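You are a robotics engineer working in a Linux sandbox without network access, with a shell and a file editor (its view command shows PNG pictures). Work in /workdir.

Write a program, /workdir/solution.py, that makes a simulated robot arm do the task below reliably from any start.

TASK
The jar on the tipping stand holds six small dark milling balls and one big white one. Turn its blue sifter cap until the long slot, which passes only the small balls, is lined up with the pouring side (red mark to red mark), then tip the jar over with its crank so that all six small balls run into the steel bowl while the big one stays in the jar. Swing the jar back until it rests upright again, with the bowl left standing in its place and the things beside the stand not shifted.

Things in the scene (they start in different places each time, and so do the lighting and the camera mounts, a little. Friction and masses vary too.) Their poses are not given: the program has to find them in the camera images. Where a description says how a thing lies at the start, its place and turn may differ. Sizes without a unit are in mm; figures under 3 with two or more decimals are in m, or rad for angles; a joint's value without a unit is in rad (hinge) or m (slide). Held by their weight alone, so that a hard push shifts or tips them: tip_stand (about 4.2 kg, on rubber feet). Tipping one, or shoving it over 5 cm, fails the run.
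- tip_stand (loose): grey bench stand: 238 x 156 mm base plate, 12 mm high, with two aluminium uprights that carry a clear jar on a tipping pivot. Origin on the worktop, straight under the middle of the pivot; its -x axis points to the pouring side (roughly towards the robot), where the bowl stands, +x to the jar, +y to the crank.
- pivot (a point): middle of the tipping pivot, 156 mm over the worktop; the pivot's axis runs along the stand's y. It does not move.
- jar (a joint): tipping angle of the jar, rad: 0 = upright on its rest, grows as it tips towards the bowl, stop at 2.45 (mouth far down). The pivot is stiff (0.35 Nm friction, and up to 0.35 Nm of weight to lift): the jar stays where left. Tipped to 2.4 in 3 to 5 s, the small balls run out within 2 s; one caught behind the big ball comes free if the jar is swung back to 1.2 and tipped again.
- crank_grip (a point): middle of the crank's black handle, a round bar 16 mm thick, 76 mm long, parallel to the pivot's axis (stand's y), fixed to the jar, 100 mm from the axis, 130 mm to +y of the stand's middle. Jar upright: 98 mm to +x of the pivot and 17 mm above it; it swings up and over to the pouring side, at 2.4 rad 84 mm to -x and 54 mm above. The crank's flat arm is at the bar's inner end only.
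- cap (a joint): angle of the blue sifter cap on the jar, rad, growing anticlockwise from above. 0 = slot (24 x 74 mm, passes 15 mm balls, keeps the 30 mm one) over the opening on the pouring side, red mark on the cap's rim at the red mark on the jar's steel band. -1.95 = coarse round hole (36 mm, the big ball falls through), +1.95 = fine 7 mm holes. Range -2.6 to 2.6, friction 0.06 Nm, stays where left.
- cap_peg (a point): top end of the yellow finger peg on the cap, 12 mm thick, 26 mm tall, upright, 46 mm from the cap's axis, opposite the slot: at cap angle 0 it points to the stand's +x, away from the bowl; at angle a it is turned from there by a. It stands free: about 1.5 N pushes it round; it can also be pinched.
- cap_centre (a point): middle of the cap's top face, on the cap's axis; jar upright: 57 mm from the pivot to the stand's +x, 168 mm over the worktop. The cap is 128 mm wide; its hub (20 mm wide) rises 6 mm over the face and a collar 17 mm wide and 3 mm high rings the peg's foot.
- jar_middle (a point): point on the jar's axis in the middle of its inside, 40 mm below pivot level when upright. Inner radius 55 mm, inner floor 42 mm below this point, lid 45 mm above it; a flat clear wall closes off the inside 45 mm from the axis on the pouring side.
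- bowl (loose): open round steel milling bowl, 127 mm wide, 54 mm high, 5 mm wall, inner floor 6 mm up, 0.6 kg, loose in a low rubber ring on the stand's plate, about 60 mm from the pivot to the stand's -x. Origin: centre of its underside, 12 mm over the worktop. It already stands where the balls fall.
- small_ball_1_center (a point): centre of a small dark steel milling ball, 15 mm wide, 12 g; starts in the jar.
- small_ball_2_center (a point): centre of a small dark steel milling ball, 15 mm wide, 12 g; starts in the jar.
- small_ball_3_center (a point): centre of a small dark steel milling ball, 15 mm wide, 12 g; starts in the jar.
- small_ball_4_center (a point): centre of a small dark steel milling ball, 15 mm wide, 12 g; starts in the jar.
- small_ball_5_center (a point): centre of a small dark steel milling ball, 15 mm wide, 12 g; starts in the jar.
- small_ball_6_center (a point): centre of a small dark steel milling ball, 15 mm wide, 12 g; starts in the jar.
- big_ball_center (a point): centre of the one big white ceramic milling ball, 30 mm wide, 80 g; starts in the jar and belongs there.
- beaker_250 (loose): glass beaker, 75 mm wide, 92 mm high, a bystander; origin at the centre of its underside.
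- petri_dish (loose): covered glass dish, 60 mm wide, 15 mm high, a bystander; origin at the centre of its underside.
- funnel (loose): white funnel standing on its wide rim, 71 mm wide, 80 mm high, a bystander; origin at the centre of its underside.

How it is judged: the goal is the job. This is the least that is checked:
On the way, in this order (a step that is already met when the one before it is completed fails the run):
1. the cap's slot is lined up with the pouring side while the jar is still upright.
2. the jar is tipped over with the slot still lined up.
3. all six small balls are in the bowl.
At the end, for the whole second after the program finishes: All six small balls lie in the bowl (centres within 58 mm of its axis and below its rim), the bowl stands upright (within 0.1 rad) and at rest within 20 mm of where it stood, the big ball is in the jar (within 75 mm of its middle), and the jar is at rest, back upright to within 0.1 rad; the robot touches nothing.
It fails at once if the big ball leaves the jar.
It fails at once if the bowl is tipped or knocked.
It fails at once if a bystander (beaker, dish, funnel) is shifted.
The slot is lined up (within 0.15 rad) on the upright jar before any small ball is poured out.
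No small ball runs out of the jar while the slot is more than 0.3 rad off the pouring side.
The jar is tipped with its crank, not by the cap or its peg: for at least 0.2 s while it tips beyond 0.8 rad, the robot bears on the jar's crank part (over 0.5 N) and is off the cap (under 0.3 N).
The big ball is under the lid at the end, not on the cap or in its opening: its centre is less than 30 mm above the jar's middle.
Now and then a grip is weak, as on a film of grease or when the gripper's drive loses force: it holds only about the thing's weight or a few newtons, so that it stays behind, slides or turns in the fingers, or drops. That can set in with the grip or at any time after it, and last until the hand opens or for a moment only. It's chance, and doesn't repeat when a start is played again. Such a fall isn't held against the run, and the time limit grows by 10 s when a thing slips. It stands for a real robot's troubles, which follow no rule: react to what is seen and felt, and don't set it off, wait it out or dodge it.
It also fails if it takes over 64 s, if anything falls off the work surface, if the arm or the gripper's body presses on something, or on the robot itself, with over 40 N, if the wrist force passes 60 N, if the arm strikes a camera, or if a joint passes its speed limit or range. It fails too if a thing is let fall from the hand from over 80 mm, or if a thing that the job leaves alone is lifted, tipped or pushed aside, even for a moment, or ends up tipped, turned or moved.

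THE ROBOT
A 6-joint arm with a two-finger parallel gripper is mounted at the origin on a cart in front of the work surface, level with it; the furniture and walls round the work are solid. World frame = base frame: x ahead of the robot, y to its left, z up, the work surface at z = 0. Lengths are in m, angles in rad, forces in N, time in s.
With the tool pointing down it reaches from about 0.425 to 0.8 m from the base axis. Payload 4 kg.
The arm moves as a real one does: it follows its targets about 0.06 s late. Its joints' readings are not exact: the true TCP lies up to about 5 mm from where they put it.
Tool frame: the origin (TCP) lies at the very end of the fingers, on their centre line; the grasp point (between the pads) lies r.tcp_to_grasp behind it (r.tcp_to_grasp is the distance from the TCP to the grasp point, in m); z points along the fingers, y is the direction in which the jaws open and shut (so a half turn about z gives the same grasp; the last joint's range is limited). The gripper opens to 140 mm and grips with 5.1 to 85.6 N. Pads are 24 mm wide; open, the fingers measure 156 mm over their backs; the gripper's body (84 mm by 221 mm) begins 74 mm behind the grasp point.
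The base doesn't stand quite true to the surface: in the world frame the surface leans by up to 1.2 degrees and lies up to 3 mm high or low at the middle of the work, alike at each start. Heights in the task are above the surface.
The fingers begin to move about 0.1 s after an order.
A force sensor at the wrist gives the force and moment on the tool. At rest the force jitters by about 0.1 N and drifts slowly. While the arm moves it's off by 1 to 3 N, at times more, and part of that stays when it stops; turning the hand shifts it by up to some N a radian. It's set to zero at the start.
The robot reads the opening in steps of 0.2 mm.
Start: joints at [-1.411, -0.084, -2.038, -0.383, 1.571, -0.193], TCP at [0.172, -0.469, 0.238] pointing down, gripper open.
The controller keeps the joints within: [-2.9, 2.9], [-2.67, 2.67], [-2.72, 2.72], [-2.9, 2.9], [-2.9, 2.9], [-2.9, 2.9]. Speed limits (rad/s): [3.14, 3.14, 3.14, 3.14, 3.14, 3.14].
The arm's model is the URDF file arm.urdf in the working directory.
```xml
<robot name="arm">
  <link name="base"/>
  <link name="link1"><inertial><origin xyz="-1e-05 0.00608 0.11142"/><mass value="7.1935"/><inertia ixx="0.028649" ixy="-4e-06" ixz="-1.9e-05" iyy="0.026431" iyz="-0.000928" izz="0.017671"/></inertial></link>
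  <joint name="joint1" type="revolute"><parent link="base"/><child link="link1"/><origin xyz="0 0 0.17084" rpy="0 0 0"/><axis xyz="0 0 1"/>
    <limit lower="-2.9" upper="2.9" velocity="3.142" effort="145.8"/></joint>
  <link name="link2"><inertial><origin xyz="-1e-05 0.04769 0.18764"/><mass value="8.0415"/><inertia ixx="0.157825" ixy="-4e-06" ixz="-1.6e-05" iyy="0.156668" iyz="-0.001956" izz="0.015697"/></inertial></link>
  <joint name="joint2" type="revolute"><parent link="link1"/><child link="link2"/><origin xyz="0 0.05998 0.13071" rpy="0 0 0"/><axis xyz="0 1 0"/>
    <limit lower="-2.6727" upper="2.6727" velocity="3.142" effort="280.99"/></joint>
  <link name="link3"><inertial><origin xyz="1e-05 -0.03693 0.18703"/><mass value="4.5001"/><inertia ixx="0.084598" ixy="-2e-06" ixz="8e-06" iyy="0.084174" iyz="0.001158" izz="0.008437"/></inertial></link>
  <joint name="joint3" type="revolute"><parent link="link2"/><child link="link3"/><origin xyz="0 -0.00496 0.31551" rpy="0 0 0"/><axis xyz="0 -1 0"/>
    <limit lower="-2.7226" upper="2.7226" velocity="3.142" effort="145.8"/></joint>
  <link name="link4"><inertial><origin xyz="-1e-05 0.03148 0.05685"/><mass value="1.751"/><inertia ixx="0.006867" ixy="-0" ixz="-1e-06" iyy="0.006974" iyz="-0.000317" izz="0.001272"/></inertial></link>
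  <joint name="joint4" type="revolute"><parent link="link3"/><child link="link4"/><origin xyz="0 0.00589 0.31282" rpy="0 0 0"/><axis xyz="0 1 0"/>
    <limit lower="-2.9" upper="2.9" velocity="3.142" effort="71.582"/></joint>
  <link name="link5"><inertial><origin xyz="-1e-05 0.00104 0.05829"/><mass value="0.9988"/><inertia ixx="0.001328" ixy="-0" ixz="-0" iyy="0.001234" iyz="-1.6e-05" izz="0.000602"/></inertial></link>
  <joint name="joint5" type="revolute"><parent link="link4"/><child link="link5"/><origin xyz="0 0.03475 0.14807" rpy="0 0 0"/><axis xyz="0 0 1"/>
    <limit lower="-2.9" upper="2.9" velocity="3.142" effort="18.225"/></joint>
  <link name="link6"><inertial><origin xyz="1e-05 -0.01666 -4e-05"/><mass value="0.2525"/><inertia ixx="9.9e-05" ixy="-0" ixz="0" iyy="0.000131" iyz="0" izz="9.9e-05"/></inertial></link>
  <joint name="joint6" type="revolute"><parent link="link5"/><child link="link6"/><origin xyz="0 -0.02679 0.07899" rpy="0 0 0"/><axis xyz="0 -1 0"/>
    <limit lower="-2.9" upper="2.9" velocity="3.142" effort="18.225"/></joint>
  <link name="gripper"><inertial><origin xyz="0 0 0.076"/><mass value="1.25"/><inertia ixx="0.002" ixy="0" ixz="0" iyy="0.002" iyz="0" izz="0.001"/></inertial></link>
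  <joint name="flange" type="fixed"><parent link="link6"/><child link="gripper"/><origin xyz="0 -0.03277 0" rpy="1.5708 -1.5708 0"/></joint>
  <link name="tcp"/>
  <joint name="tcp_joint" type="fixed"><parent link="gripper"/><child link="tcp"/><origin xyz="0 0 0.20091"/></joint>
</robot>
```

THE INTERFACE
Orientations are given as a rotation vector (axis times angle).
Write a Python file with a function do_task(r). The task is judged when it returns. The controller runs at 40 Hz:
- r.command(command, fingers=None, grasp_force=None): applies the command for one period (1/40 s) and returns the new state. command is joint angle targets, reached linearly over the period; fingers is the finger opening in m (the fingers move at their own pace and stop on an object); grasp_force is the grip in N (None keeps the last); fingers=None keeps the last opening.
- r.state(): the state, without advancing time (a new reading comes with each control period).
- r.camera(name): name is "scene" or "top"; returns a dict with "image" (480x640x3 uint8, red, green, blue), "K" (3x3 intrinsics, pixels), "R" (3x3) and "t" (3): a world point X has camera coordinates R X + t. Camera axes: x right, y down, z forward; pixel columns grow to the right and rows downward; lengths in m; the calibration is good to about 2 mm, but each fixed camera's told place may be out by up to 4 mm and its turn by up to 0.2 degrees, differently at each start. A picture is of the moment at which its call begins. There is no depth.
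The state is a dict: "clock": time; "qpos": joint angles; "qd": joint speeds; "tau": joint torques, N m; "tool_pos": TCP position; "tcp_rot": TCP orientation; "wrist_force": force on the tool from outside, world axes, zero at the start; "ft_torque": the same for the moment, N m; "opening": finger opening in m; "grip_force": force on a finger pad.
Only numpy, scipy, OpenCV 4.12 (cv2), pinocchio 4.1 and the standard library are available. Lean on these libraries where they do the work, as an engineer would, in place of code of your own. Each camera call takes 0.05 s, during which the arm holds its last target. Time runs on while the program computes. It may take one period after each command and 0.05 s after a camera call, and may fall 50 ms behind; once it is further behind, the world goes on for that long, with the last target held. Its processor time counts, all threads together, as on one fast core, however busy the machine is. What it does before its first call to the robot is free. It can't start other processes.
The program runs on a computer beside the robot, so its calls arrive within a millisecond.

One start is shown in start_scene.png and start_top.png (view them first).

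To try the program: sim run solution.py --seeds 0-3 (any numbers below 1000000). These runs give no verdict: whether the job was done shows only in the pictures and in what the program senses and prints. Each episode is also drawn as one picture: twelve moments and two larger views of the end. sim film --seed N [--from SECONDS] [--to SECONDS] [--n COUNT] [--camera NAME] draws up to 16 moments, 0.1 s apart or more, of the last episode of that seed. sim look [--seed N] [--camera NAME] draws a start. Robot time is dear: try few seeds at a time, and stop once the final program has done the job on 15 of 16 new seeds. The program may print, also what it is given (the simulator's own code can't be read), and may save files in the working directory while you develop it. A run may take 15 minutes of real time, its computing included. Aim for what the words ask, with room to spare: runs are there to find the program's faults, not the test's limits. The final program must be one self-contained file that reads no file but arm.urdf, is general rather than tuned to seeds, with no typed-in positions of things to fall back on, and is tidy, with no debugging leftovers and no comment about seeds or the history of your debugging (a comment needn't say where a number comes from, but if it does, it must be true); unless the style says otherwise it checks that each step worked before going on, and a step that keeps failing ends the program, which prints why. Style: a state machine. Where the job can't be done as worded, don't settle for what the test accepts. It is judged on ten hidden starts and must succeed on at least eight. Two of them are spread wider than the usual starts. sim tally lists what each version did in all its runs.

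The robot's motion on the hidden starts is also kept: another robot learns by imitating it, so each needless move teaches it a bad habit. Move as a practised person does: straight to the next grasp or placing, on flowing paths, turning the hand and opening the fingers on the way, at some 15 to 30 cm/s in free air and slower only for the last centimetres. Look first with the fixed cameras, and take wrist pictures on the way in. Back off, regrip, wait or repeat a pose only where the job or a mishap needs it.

View /workdir/start_scene.png

View /workdir/start_top.png

```bash
cd /workdir; ls -la; sim --help; nproc; which python python3; python3 -c "import cv2,pinocchio,scipy;print('ok')"; python3 -c "import matplotlib"
```

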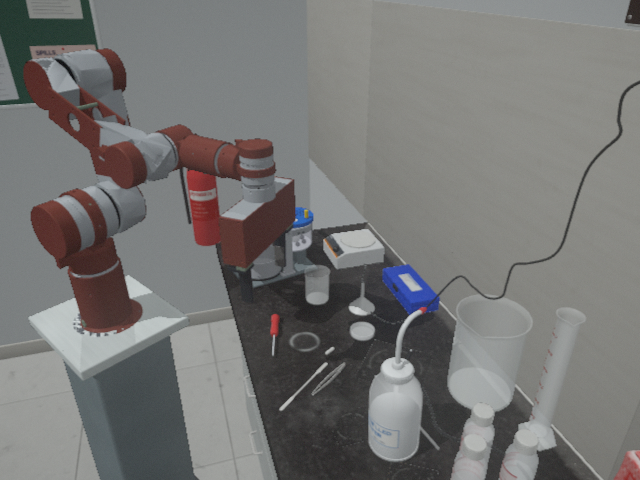

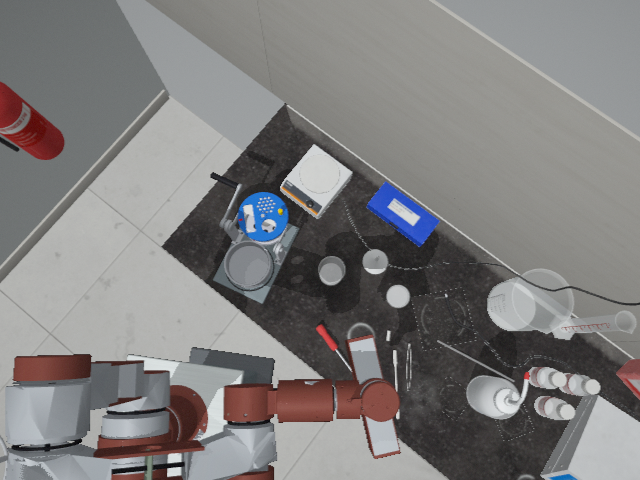

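```text
total 860
drwxr-xr-x  3 agent agent   4096 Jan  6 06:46 .
drwxr-xr-x 23 root  root    4096 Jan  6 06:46 ..
-rw-r--r--  1 agent agent   3069 Jan  1  1970 arm.urdf
drwxr-xr-x  2 agent agent   4096 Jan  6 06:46 pics
-rw-r--r--  1 agent agent 427273 Jan  1  1970 start_scene.png
-rw-r--r--  1 agent agent 430879 Jan  1  1970 start_top.png
usage: sim [-h] {run,look,film,tally} ...

positional arguments:
  {run,look,film,tally}

options:
  -h, --help            show this help message and exit
4
/bin/python
/bin/python3
ok
Traceback (most recent call last):
  File "<string>", line 1, in <module>
    import matplotlib
ModuleNotFoundError: No module named 'matplotlib'
```

```bash
cd /workdir; for c in run look film tally; do sim $c --help; done; ls pics; sim tally; cat arm.urdf | head -5
```

```bash
cd /workdir; python3 -c "
import cv2
a=cv2.imread('start_top.png')[150:320,180:350];b=cv2.imread('start_scene.png')[170:340,200:370]
import numpy as np
cv2.imwrite('z.png',np.hstack([cv2.resize(x,None,fx=5,fy=5,interpolation=cv2.INTER_CUBIC) for x in (a,b)]))"
```

View /workdir/z.png

```text
usage: sim run [-h] [--seeds SEEDS] [--film] program

positional arguments:
  program

options:
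  -h, --help     show this help message and exit
  --seeds SEEDS
  --film
usage: sim look [-h] [--seed SEED] [--camera CAMERA]

options:
  -h, --help       show this help message and exit
  --seed SEED
  --camera CAMERA
usage: sim film [-h] [--seed SEED] [--from START] [--to STOP] [--n N]
                [--camera CAMERA]

options:
  -h, --help       show this help message and exit
  --seed SEED
  --from START
  --to STOP
  --n N
  --camera CAMERA
usage: sim tally [-h] [program]

positional arguments:
  program

options:
  -h, --help  show this help message and exit
no runs yet
<robot name="arm">
  <link name="base"/>
  <link name="link1"><inertial><origin xyz="-1e-05 0.00608 0.11142"/><mass value="7.1935"/><inertia ixx="0.028649" ixy="-4e-06" ixz="-1.9e-05" iyy="0.026431" iyz="-0.000928" izz="0.017671"/></inertial></link>
  <joint name="joint1" type="revolute"><parent link="base"/><child link="link1"/><origin xyz="0 0 0.17084" rpy="0 0 0"/><axis xyz="0 0 1"/>
    <limit lower="-2.9" upper="2.9" velocity="3.142" effort="145.8"/></joint>
```

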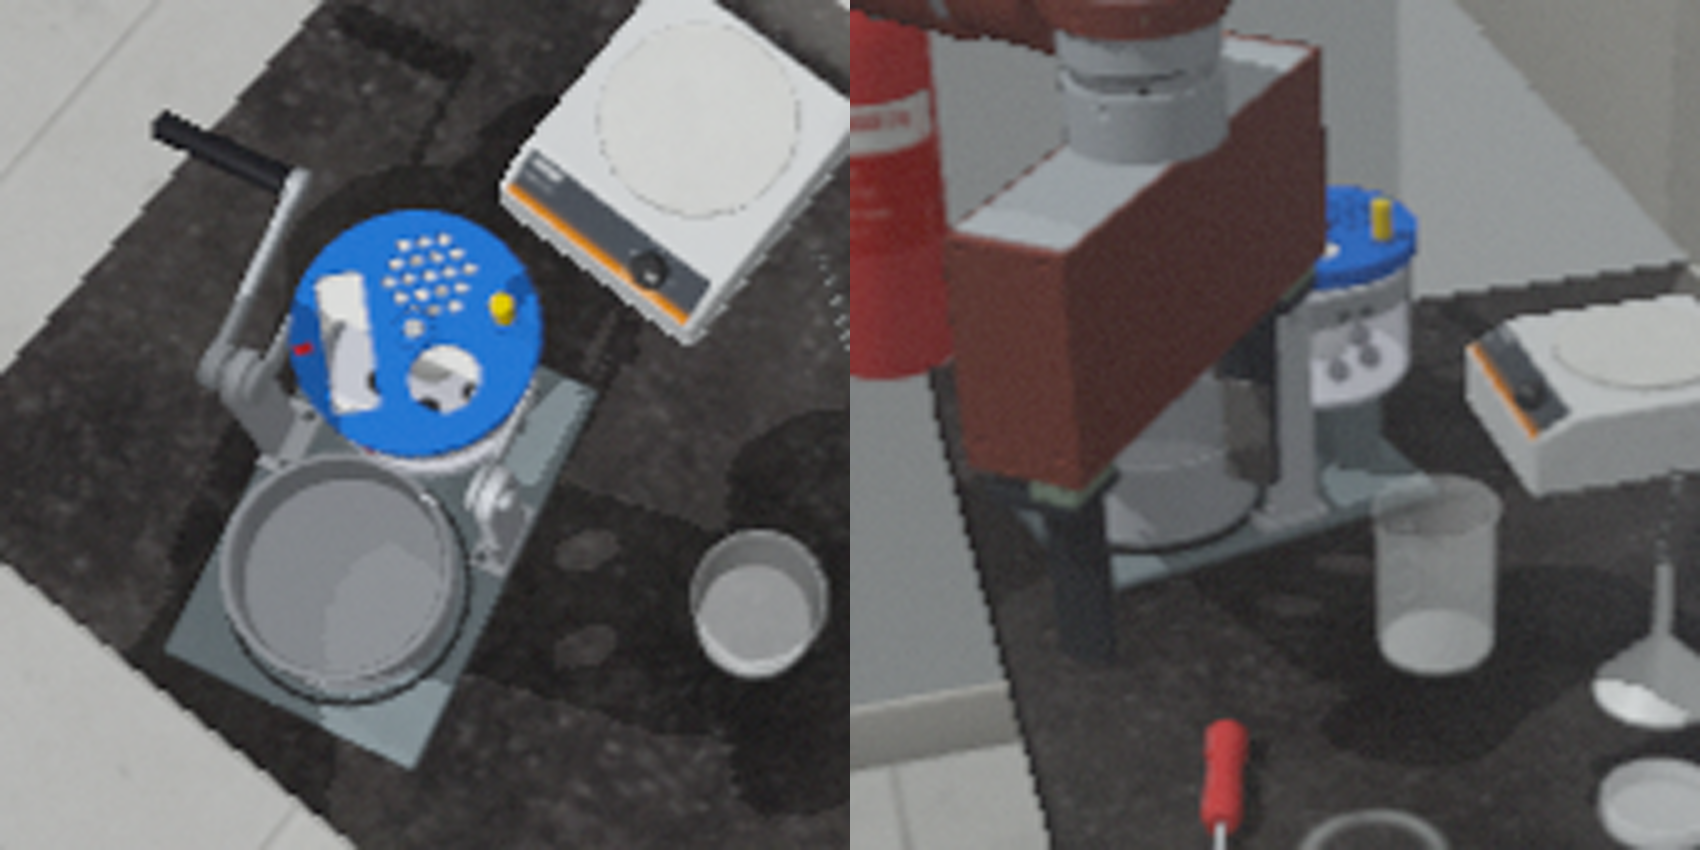

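```bash
cd /workdir; time sim look --seed 1; for s in 2 3 4 5 6 7 8; do sim look --seed $s; done; ls pics
```

```text
picture: /workdir/pics/look_1.png
picture: /workdir/pics/look_2.png
picture: /workdir/pics/look_3.png
picture: /workdir/pics/look_4.png
picture: /workdir/pics/look_5.png
picture: /workdir/pics/look_6.png
picture: /workdir/pics/look_7.png
picture: /workdir/pics/look_8.png
look_1.png
look_2.png
look_3.png
look_4.png
look_5.png
look_6.png
look_7.png
look_8.png

real	0m11.573s
user	0m0.039s
sys	0m0.008s
```

View /workdir/pics/look_1.png

```bash
cd /workdir; python3 -c "
import cv2
print(cv2.imread('pics/look_1.png').shape)"
```

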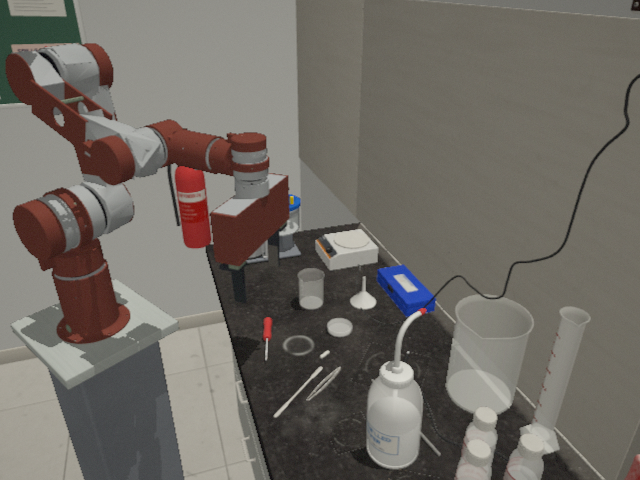

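```text
(480, 640, 3)
```

```bash
cd /workdir; mkdir -p data; cat > cap.py <<'E'
import numpy as np, pickle, time
def do_task(r):
    s=r.state()
    d={n:r.camera(n) for n in("top","scene")}
    d['s']=s
    pickle.dump(d,open('data/c_%d.pkl'%time.time_ns(),'wb'))
    np.set_printoptions(precision=4,suppress=True)
    for n in("top","scene"):
        c=d[n];print(n,np.array(c['K']).ravel(),-np.array(c['R']).T@c['t'],np.array(c['R'])[2])
    print(s,r.tcp_to_grasp,[a for a in dir(r) if a[0]!='_'])
E
time sim run cap.py --seeds 0-3; ls data pics; for s in 4 5 6 7 8 9 10 11 12 13 14 15; do sim look --seed $s --camera top; done
```

```text
seed 0: ran (1.4 s)
  peaks (forces smoothed over 0.04 s; joint_speed as a share of its limit): {'wrist_N': 0.09, 'joint_speed': 0.0}
  printed:
    top [514.4957   0.     316.7565   0.     514.4957 240.5432   0.       0.
       1.    ] [ 0.2581 -0.3221  1.4233] [ 0.1977  0.0085 -0.9802]
    scene [507.9504   0.     317.0215   0.     507.9504 244.7693   0.       0.
       1.    ] [-0.428  -1.1825  0.7881] [ 0.6538  0.5972 -0.4647]
    {'clock': 0.0, 'qpos': array([-1.4114, -0.0838, -2.0473, -0.3786,  1.5708, -0.1925]), 'qd': array([-0.0003, -0.0005, -0.0015, -0.0006, -0.002 ,  0.0004]), 'tau': array([ -0.0983, -25.824 ,  25.9018,  -6.1119,  -0.0054,   0.0047]), 'tool_pos': array([ 0.1716, -0.4646,  0.2326]), 'tcp_rot': array([-2.5676,  1.7925,  0.0154]), 'wrist_force': array([0., 0., 0.]), 'ft_torque': array([-0.    , -0.0006,  0.0003]), 'grip_force': 0.0, 'opening': 0.140515} 0.0115 ['PlanningError', 'camera', 'command', 'state', 'tcp_to_grasp']
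seed 1: ran (1.4 s)
  peaks (forces smoothed over 0.04 s; joint_speed as a share of its limit): {'wrist_N': 0.09, 'joint_speed': 0.0}
  printed:
    top [514.4957   0.     316.7565   0.     514.4957 240.5432   0.       0.
       1.    ] [ 0.2604 -0.3335  1.4203] [ 0.1735  0.0023 -0.9848]
    scene [507.9504   0.     317.0215   0.     507.9504 244.7693   0.       0.
       1.    ] [-0.4126 -1.1648  0.7928] [ 0.6576  0.5943 -0.463 ]
    {'clock': 0.0, 'qpos': array([-1.4114, -0.0838, -2.0473, -0.3786,  1.5708, -0.1925]), 'qd': array([-0.0014,  0.0003, -0.0012, -0.    ,  0.0011,  0.0018]), 'tau': array([ -0.0958, -25.8391,  25.9075,  -6.1101,   0.0074,   0.0108]), 'tool_pos': array([ 0.1716, -0.4646,  0.2326]), 'tcp_rot': array([-2.5676,  1.7925,  0.0154]), 'wrist_force': array([0., 0., 0.]), 'ft_torque': array([0.0067, 0.0045, 0.0025]), 'grip_force': 0.0, 'opening': 0.140515} 0.0115 ['PlanningError', 'camera', 'command', 'state', 'tcp_to_grasp']
seed 2: ran (1.4 s)
  peaks (forces smoothed over 0.04 s; joint_speed as a share of its limit): {'wrist_N': 0.09, 'joint_speed': 0.0}
  printed:
    top [514.4957   0.     316.7565   0.     514.4957 240.5432   0.       0.
       1.    ] [ 0.245  -0.3403  1.4469] [ 0.1919  0.0125 -0.9813]
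    scene [507.9504   0.     317.0215   0.     507.9504 244.7693   0.       0.
       1.    ] [-0.4319 -1.1846  0.7986] [ 0.6551  0.5924 -0.4689]
    {'clock': 0.0, 'qpos': array([-1.4114, -0.0838, -2.0473, -0.3786,  1.5708, -0.1925]), 'qd': array([-0.0016, -0.0008,  0.0012,  0.0007,  0.0003, -0.0008]), 'tau': array([ -0.0982, -25.8493,  25.9014,  -6.1121,  -0.0043,  -0.0082]), 'tool_pos': array([ 0.1716, -0.4646,  0.2326]), 'tcp_rot': array([-2.5676,  1.7925,  0.0154]), 'wrist_force': array([0., 0., 0.]), 'ft_torque': array([-0.0001,  0.001 ,  0.0007]), 'grip_force': 0.0, 'opening': 0.140515} 0.0115 ['PlanningError', 'camera', 'command', 'state', 'tcp_to_grasp']
seed 3: ran (1.4 s)
  peaks (forces smoothed over 0.04 s; joint_speed as a share of its limit): {'wrist_N': 0.09, 'joint_speed': 0.0}
  printed:
    top [514.4957   0.     316.7565   0.     514.4957 240.5432   0.       0.
       1.    ] [ 0.2605 -0.3408  1.4422] [ 0.1805  0.0141 -0.9835]
    scene [507.9504   0.     317.0215   0.     507.9504 244.7693   0.       0.
       1.    ] [-0.423  -1.1734  0.8029] [ 0.6491  0.6032 -0.4635]
    {'clock': 0.0, 'qpos': array([-1.4114, -0.0838, -2.0473, -0.3786,  1.5708, -0.1925]), 'qd': array([-0.0019,  0.0008,  0.0004,  0.001 , -0.001 , -0.0004]), 'tau': array([ -0.1079, -25.8664,  25.8988,  -6.0992,   0.0011,  -0.0016]), 'tool_pos': array([ 0.1716, -0.4646,  0.2326]), 'tcp_rot': array([-2.5676,  1.7925,  0.0154]), 'wrist_force': array([0., 0., 0.]), 'ft_torque': array([-0.0053,  0.0008,  0.004 ]), 'grip_force': 0.0, 'opening': 0.140515} 0.0115 ['PlanningError', 'camera', 'command', 'state', 'tcp_to_grasp']
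4 run
data:
c_1799218070647079582.pkl
c_1799218070909430506.pkl
c_1799218071247523185.pkl
c_1799218072963791070.pkl

pics:
look_1.png
look_2.png
look_3.png
look_4.png
look_5.png
look_6.png
look_7.png
look_8.png
picture: /workdir/pics/look_9.png
picture: /workdir/pics/look_10.png
picture: /workdir/pics/look_11.png
picture: /workdir/pics/look_12.png
picture: /workdir/pics/look_13.png
picture: /workdir/pics/look_14.png
picture: /workdir/pics/look_15.png
picture: /workdir/pics/look_16.png
picture: /workdir/pics/look_17.png
picture: /workdir/pics/look_18.png
picture: /workdir/pics/look_19.png
picture: /workdir/pics/look_20.png

real	0m10.506s
user	0m0.060s
sys	0m0.016s
```

```bash
cd /workdir; cat > m.py <<'E'
import cv2,numpy as np,pickle,glob
ims=[pickle.load(open(f,'rb'))['top']['image'][:,:,::-1] for f in sorted(glob.glob('data/c_*'))]+[cv2.imread(f'pics/look_{i}.png') for i in range(9,21)]
t=[cv2.resize(x[120:360,150:430],None,fx=1.7,fy=1.7,interpolation=cv2.INTER_CUBIC) for x in ims]
cv2.imwrite('z.png',np.vstack([np.hstack(t[i:i+4]) for i in range(0,16,4)]))
E
python3 m.py
```

View /workdir/z.png

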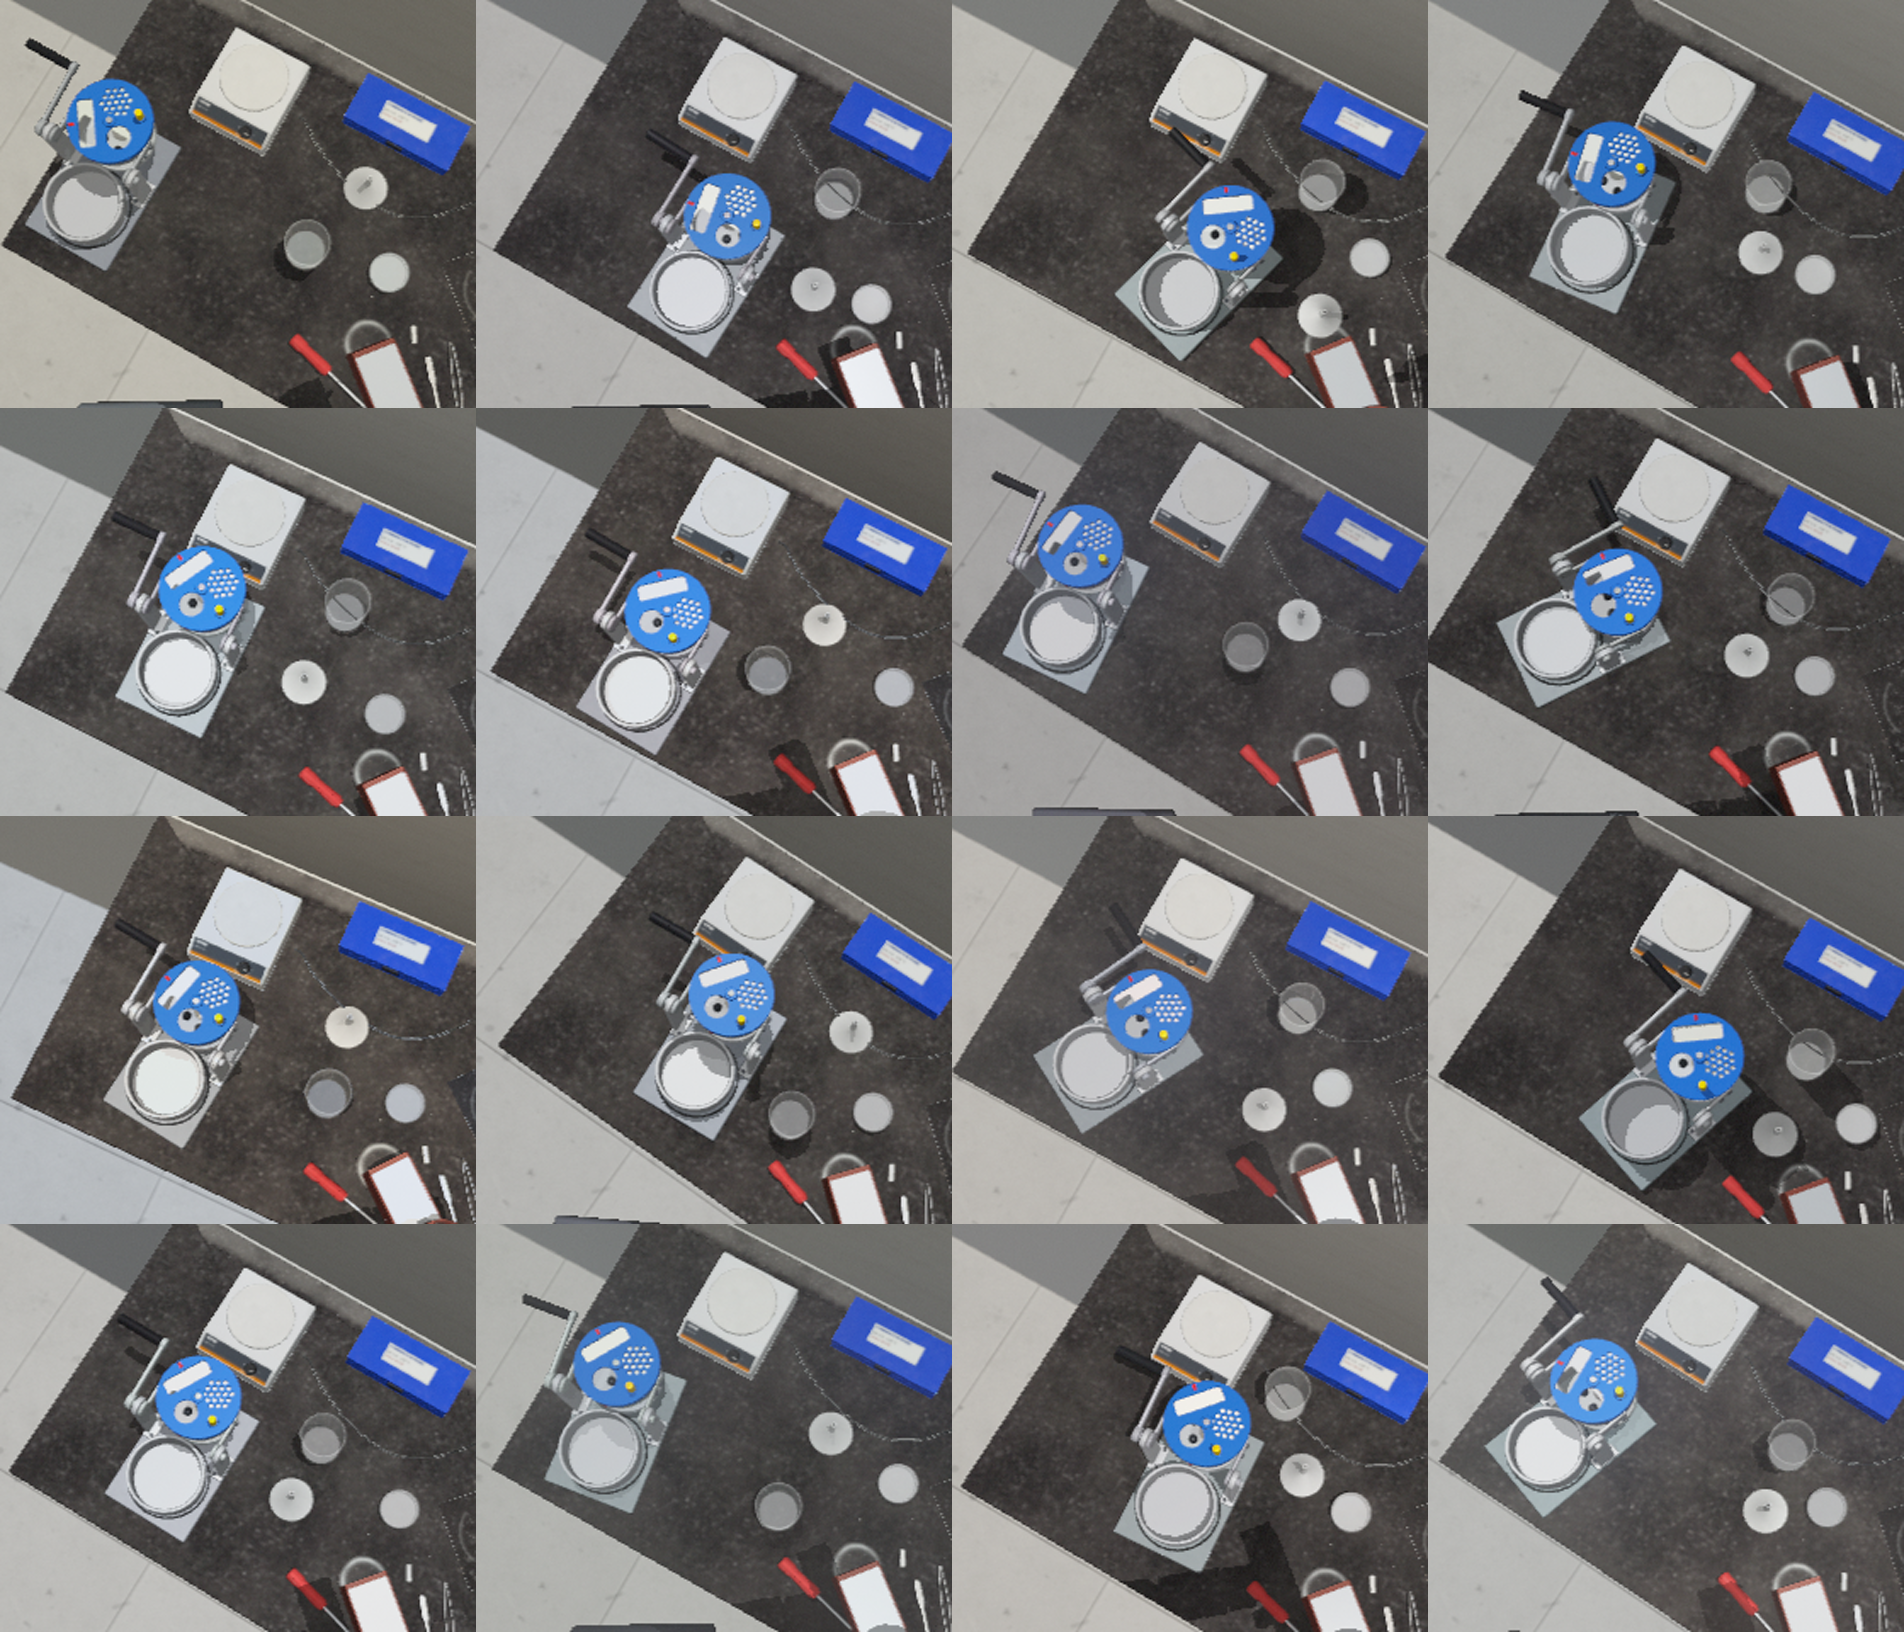

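```bash
cd /workdir; cat > u.py <<'E'
import cv2,numpy as np,pickle,glob
np.set_printoptions(precision=4,suppress=True,linewidth=160)
def proj(c,X):
    p=(np.asarray(X)@np.array(c['R']).T+c['t'])@np.array(c['K']).T
    return p[...,:2]/p[...,2:]
def back(c,uv,z):
    R=np.array(c['R']);o=-R.T@c['t'];d=R.T@np.linalg.inv(c['K'])@[uv[0],uv[1],1.]
    return o+d*(z-o[2])/d[2]
def rect(c,ctr,yaw,z,half=.2,res=.0005):
    g=np.arange(-half,half,res);x,y=np.meshgrid(g,-g)
    X=np.stack([ctr[0]+np.cos(yaw)*x-np.sin(yaw)*y,ctr[1]+np.sin(yaw)*x+np.cos(yaw)*y,x*0+z],-1)
    p=proj(c,X).astype(np.float32)
    return cv2.remap(np.ascontiguousarray(c['image'][:,:,::-1]),p[...,0],p[...,1],cv2.INTER_CUBIC)
E
cat > m.py <<'E'
from u import *
D=[pickle.load(open(f,'rb')) for f in sorted(glob.glob('data/c_*'))]
out=[]
for d in D:
    c=d['top'];h=cv2.cvtColor(c['image'],cv2.COLOR_RGB2HSV)
    m=cv2.inRange(h,(98,120,90),(112,255,255))
    n,l,st,ce=cv2.connectedComponentsWithStats(m);i=1+st[1:,4].argmax()
    pts=cv2.convexHull(cv2.findNonZero((l==i).astype(np.uint8)));e=cv2.fitEllipse(pts)
    p=back(c,e[0],.168);print(p,e,h[l==i].mean(0))
    out.append(rect(c,(.5,0),0,0,.6,.0015))
cv2.imwrite('z.png',np.vstack([np.hstack(out[:2]),np.hstack(out[2:])]))
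E
python3 m.py
```

View /workdir/z.png

```text
[ 0.6125 -0.076   0.168 ] ((214.64512634277344, 191.10476684570312), (49.531620025634766, 51.47417068481445), 58.07559585571289) [106.1307 193.8827 195.1343]
[ 0.4796 -0.2739  0.168 ] ((297.4713439941406, 246.58306884765625), (50.449466705322266, 51.05799865722656), 91.94600677490234) [106.8489 163.6244 202.661 ]
[ 0.4622 -0.3148  0.168 ] ((313.450927734375, 253.4441375732422), (50.33592224121094, 51.352821350097656), 92.60192108154297) [107.3754 179.9277 199.8467]
[ 0.575  -0.1625  0.168 ] ((257.5420837402344, 216.0502471923828), (50.09381866455078, 51.45244598388672), 83.11215209960938) [106.7761 190.9986 189.214 ]
```

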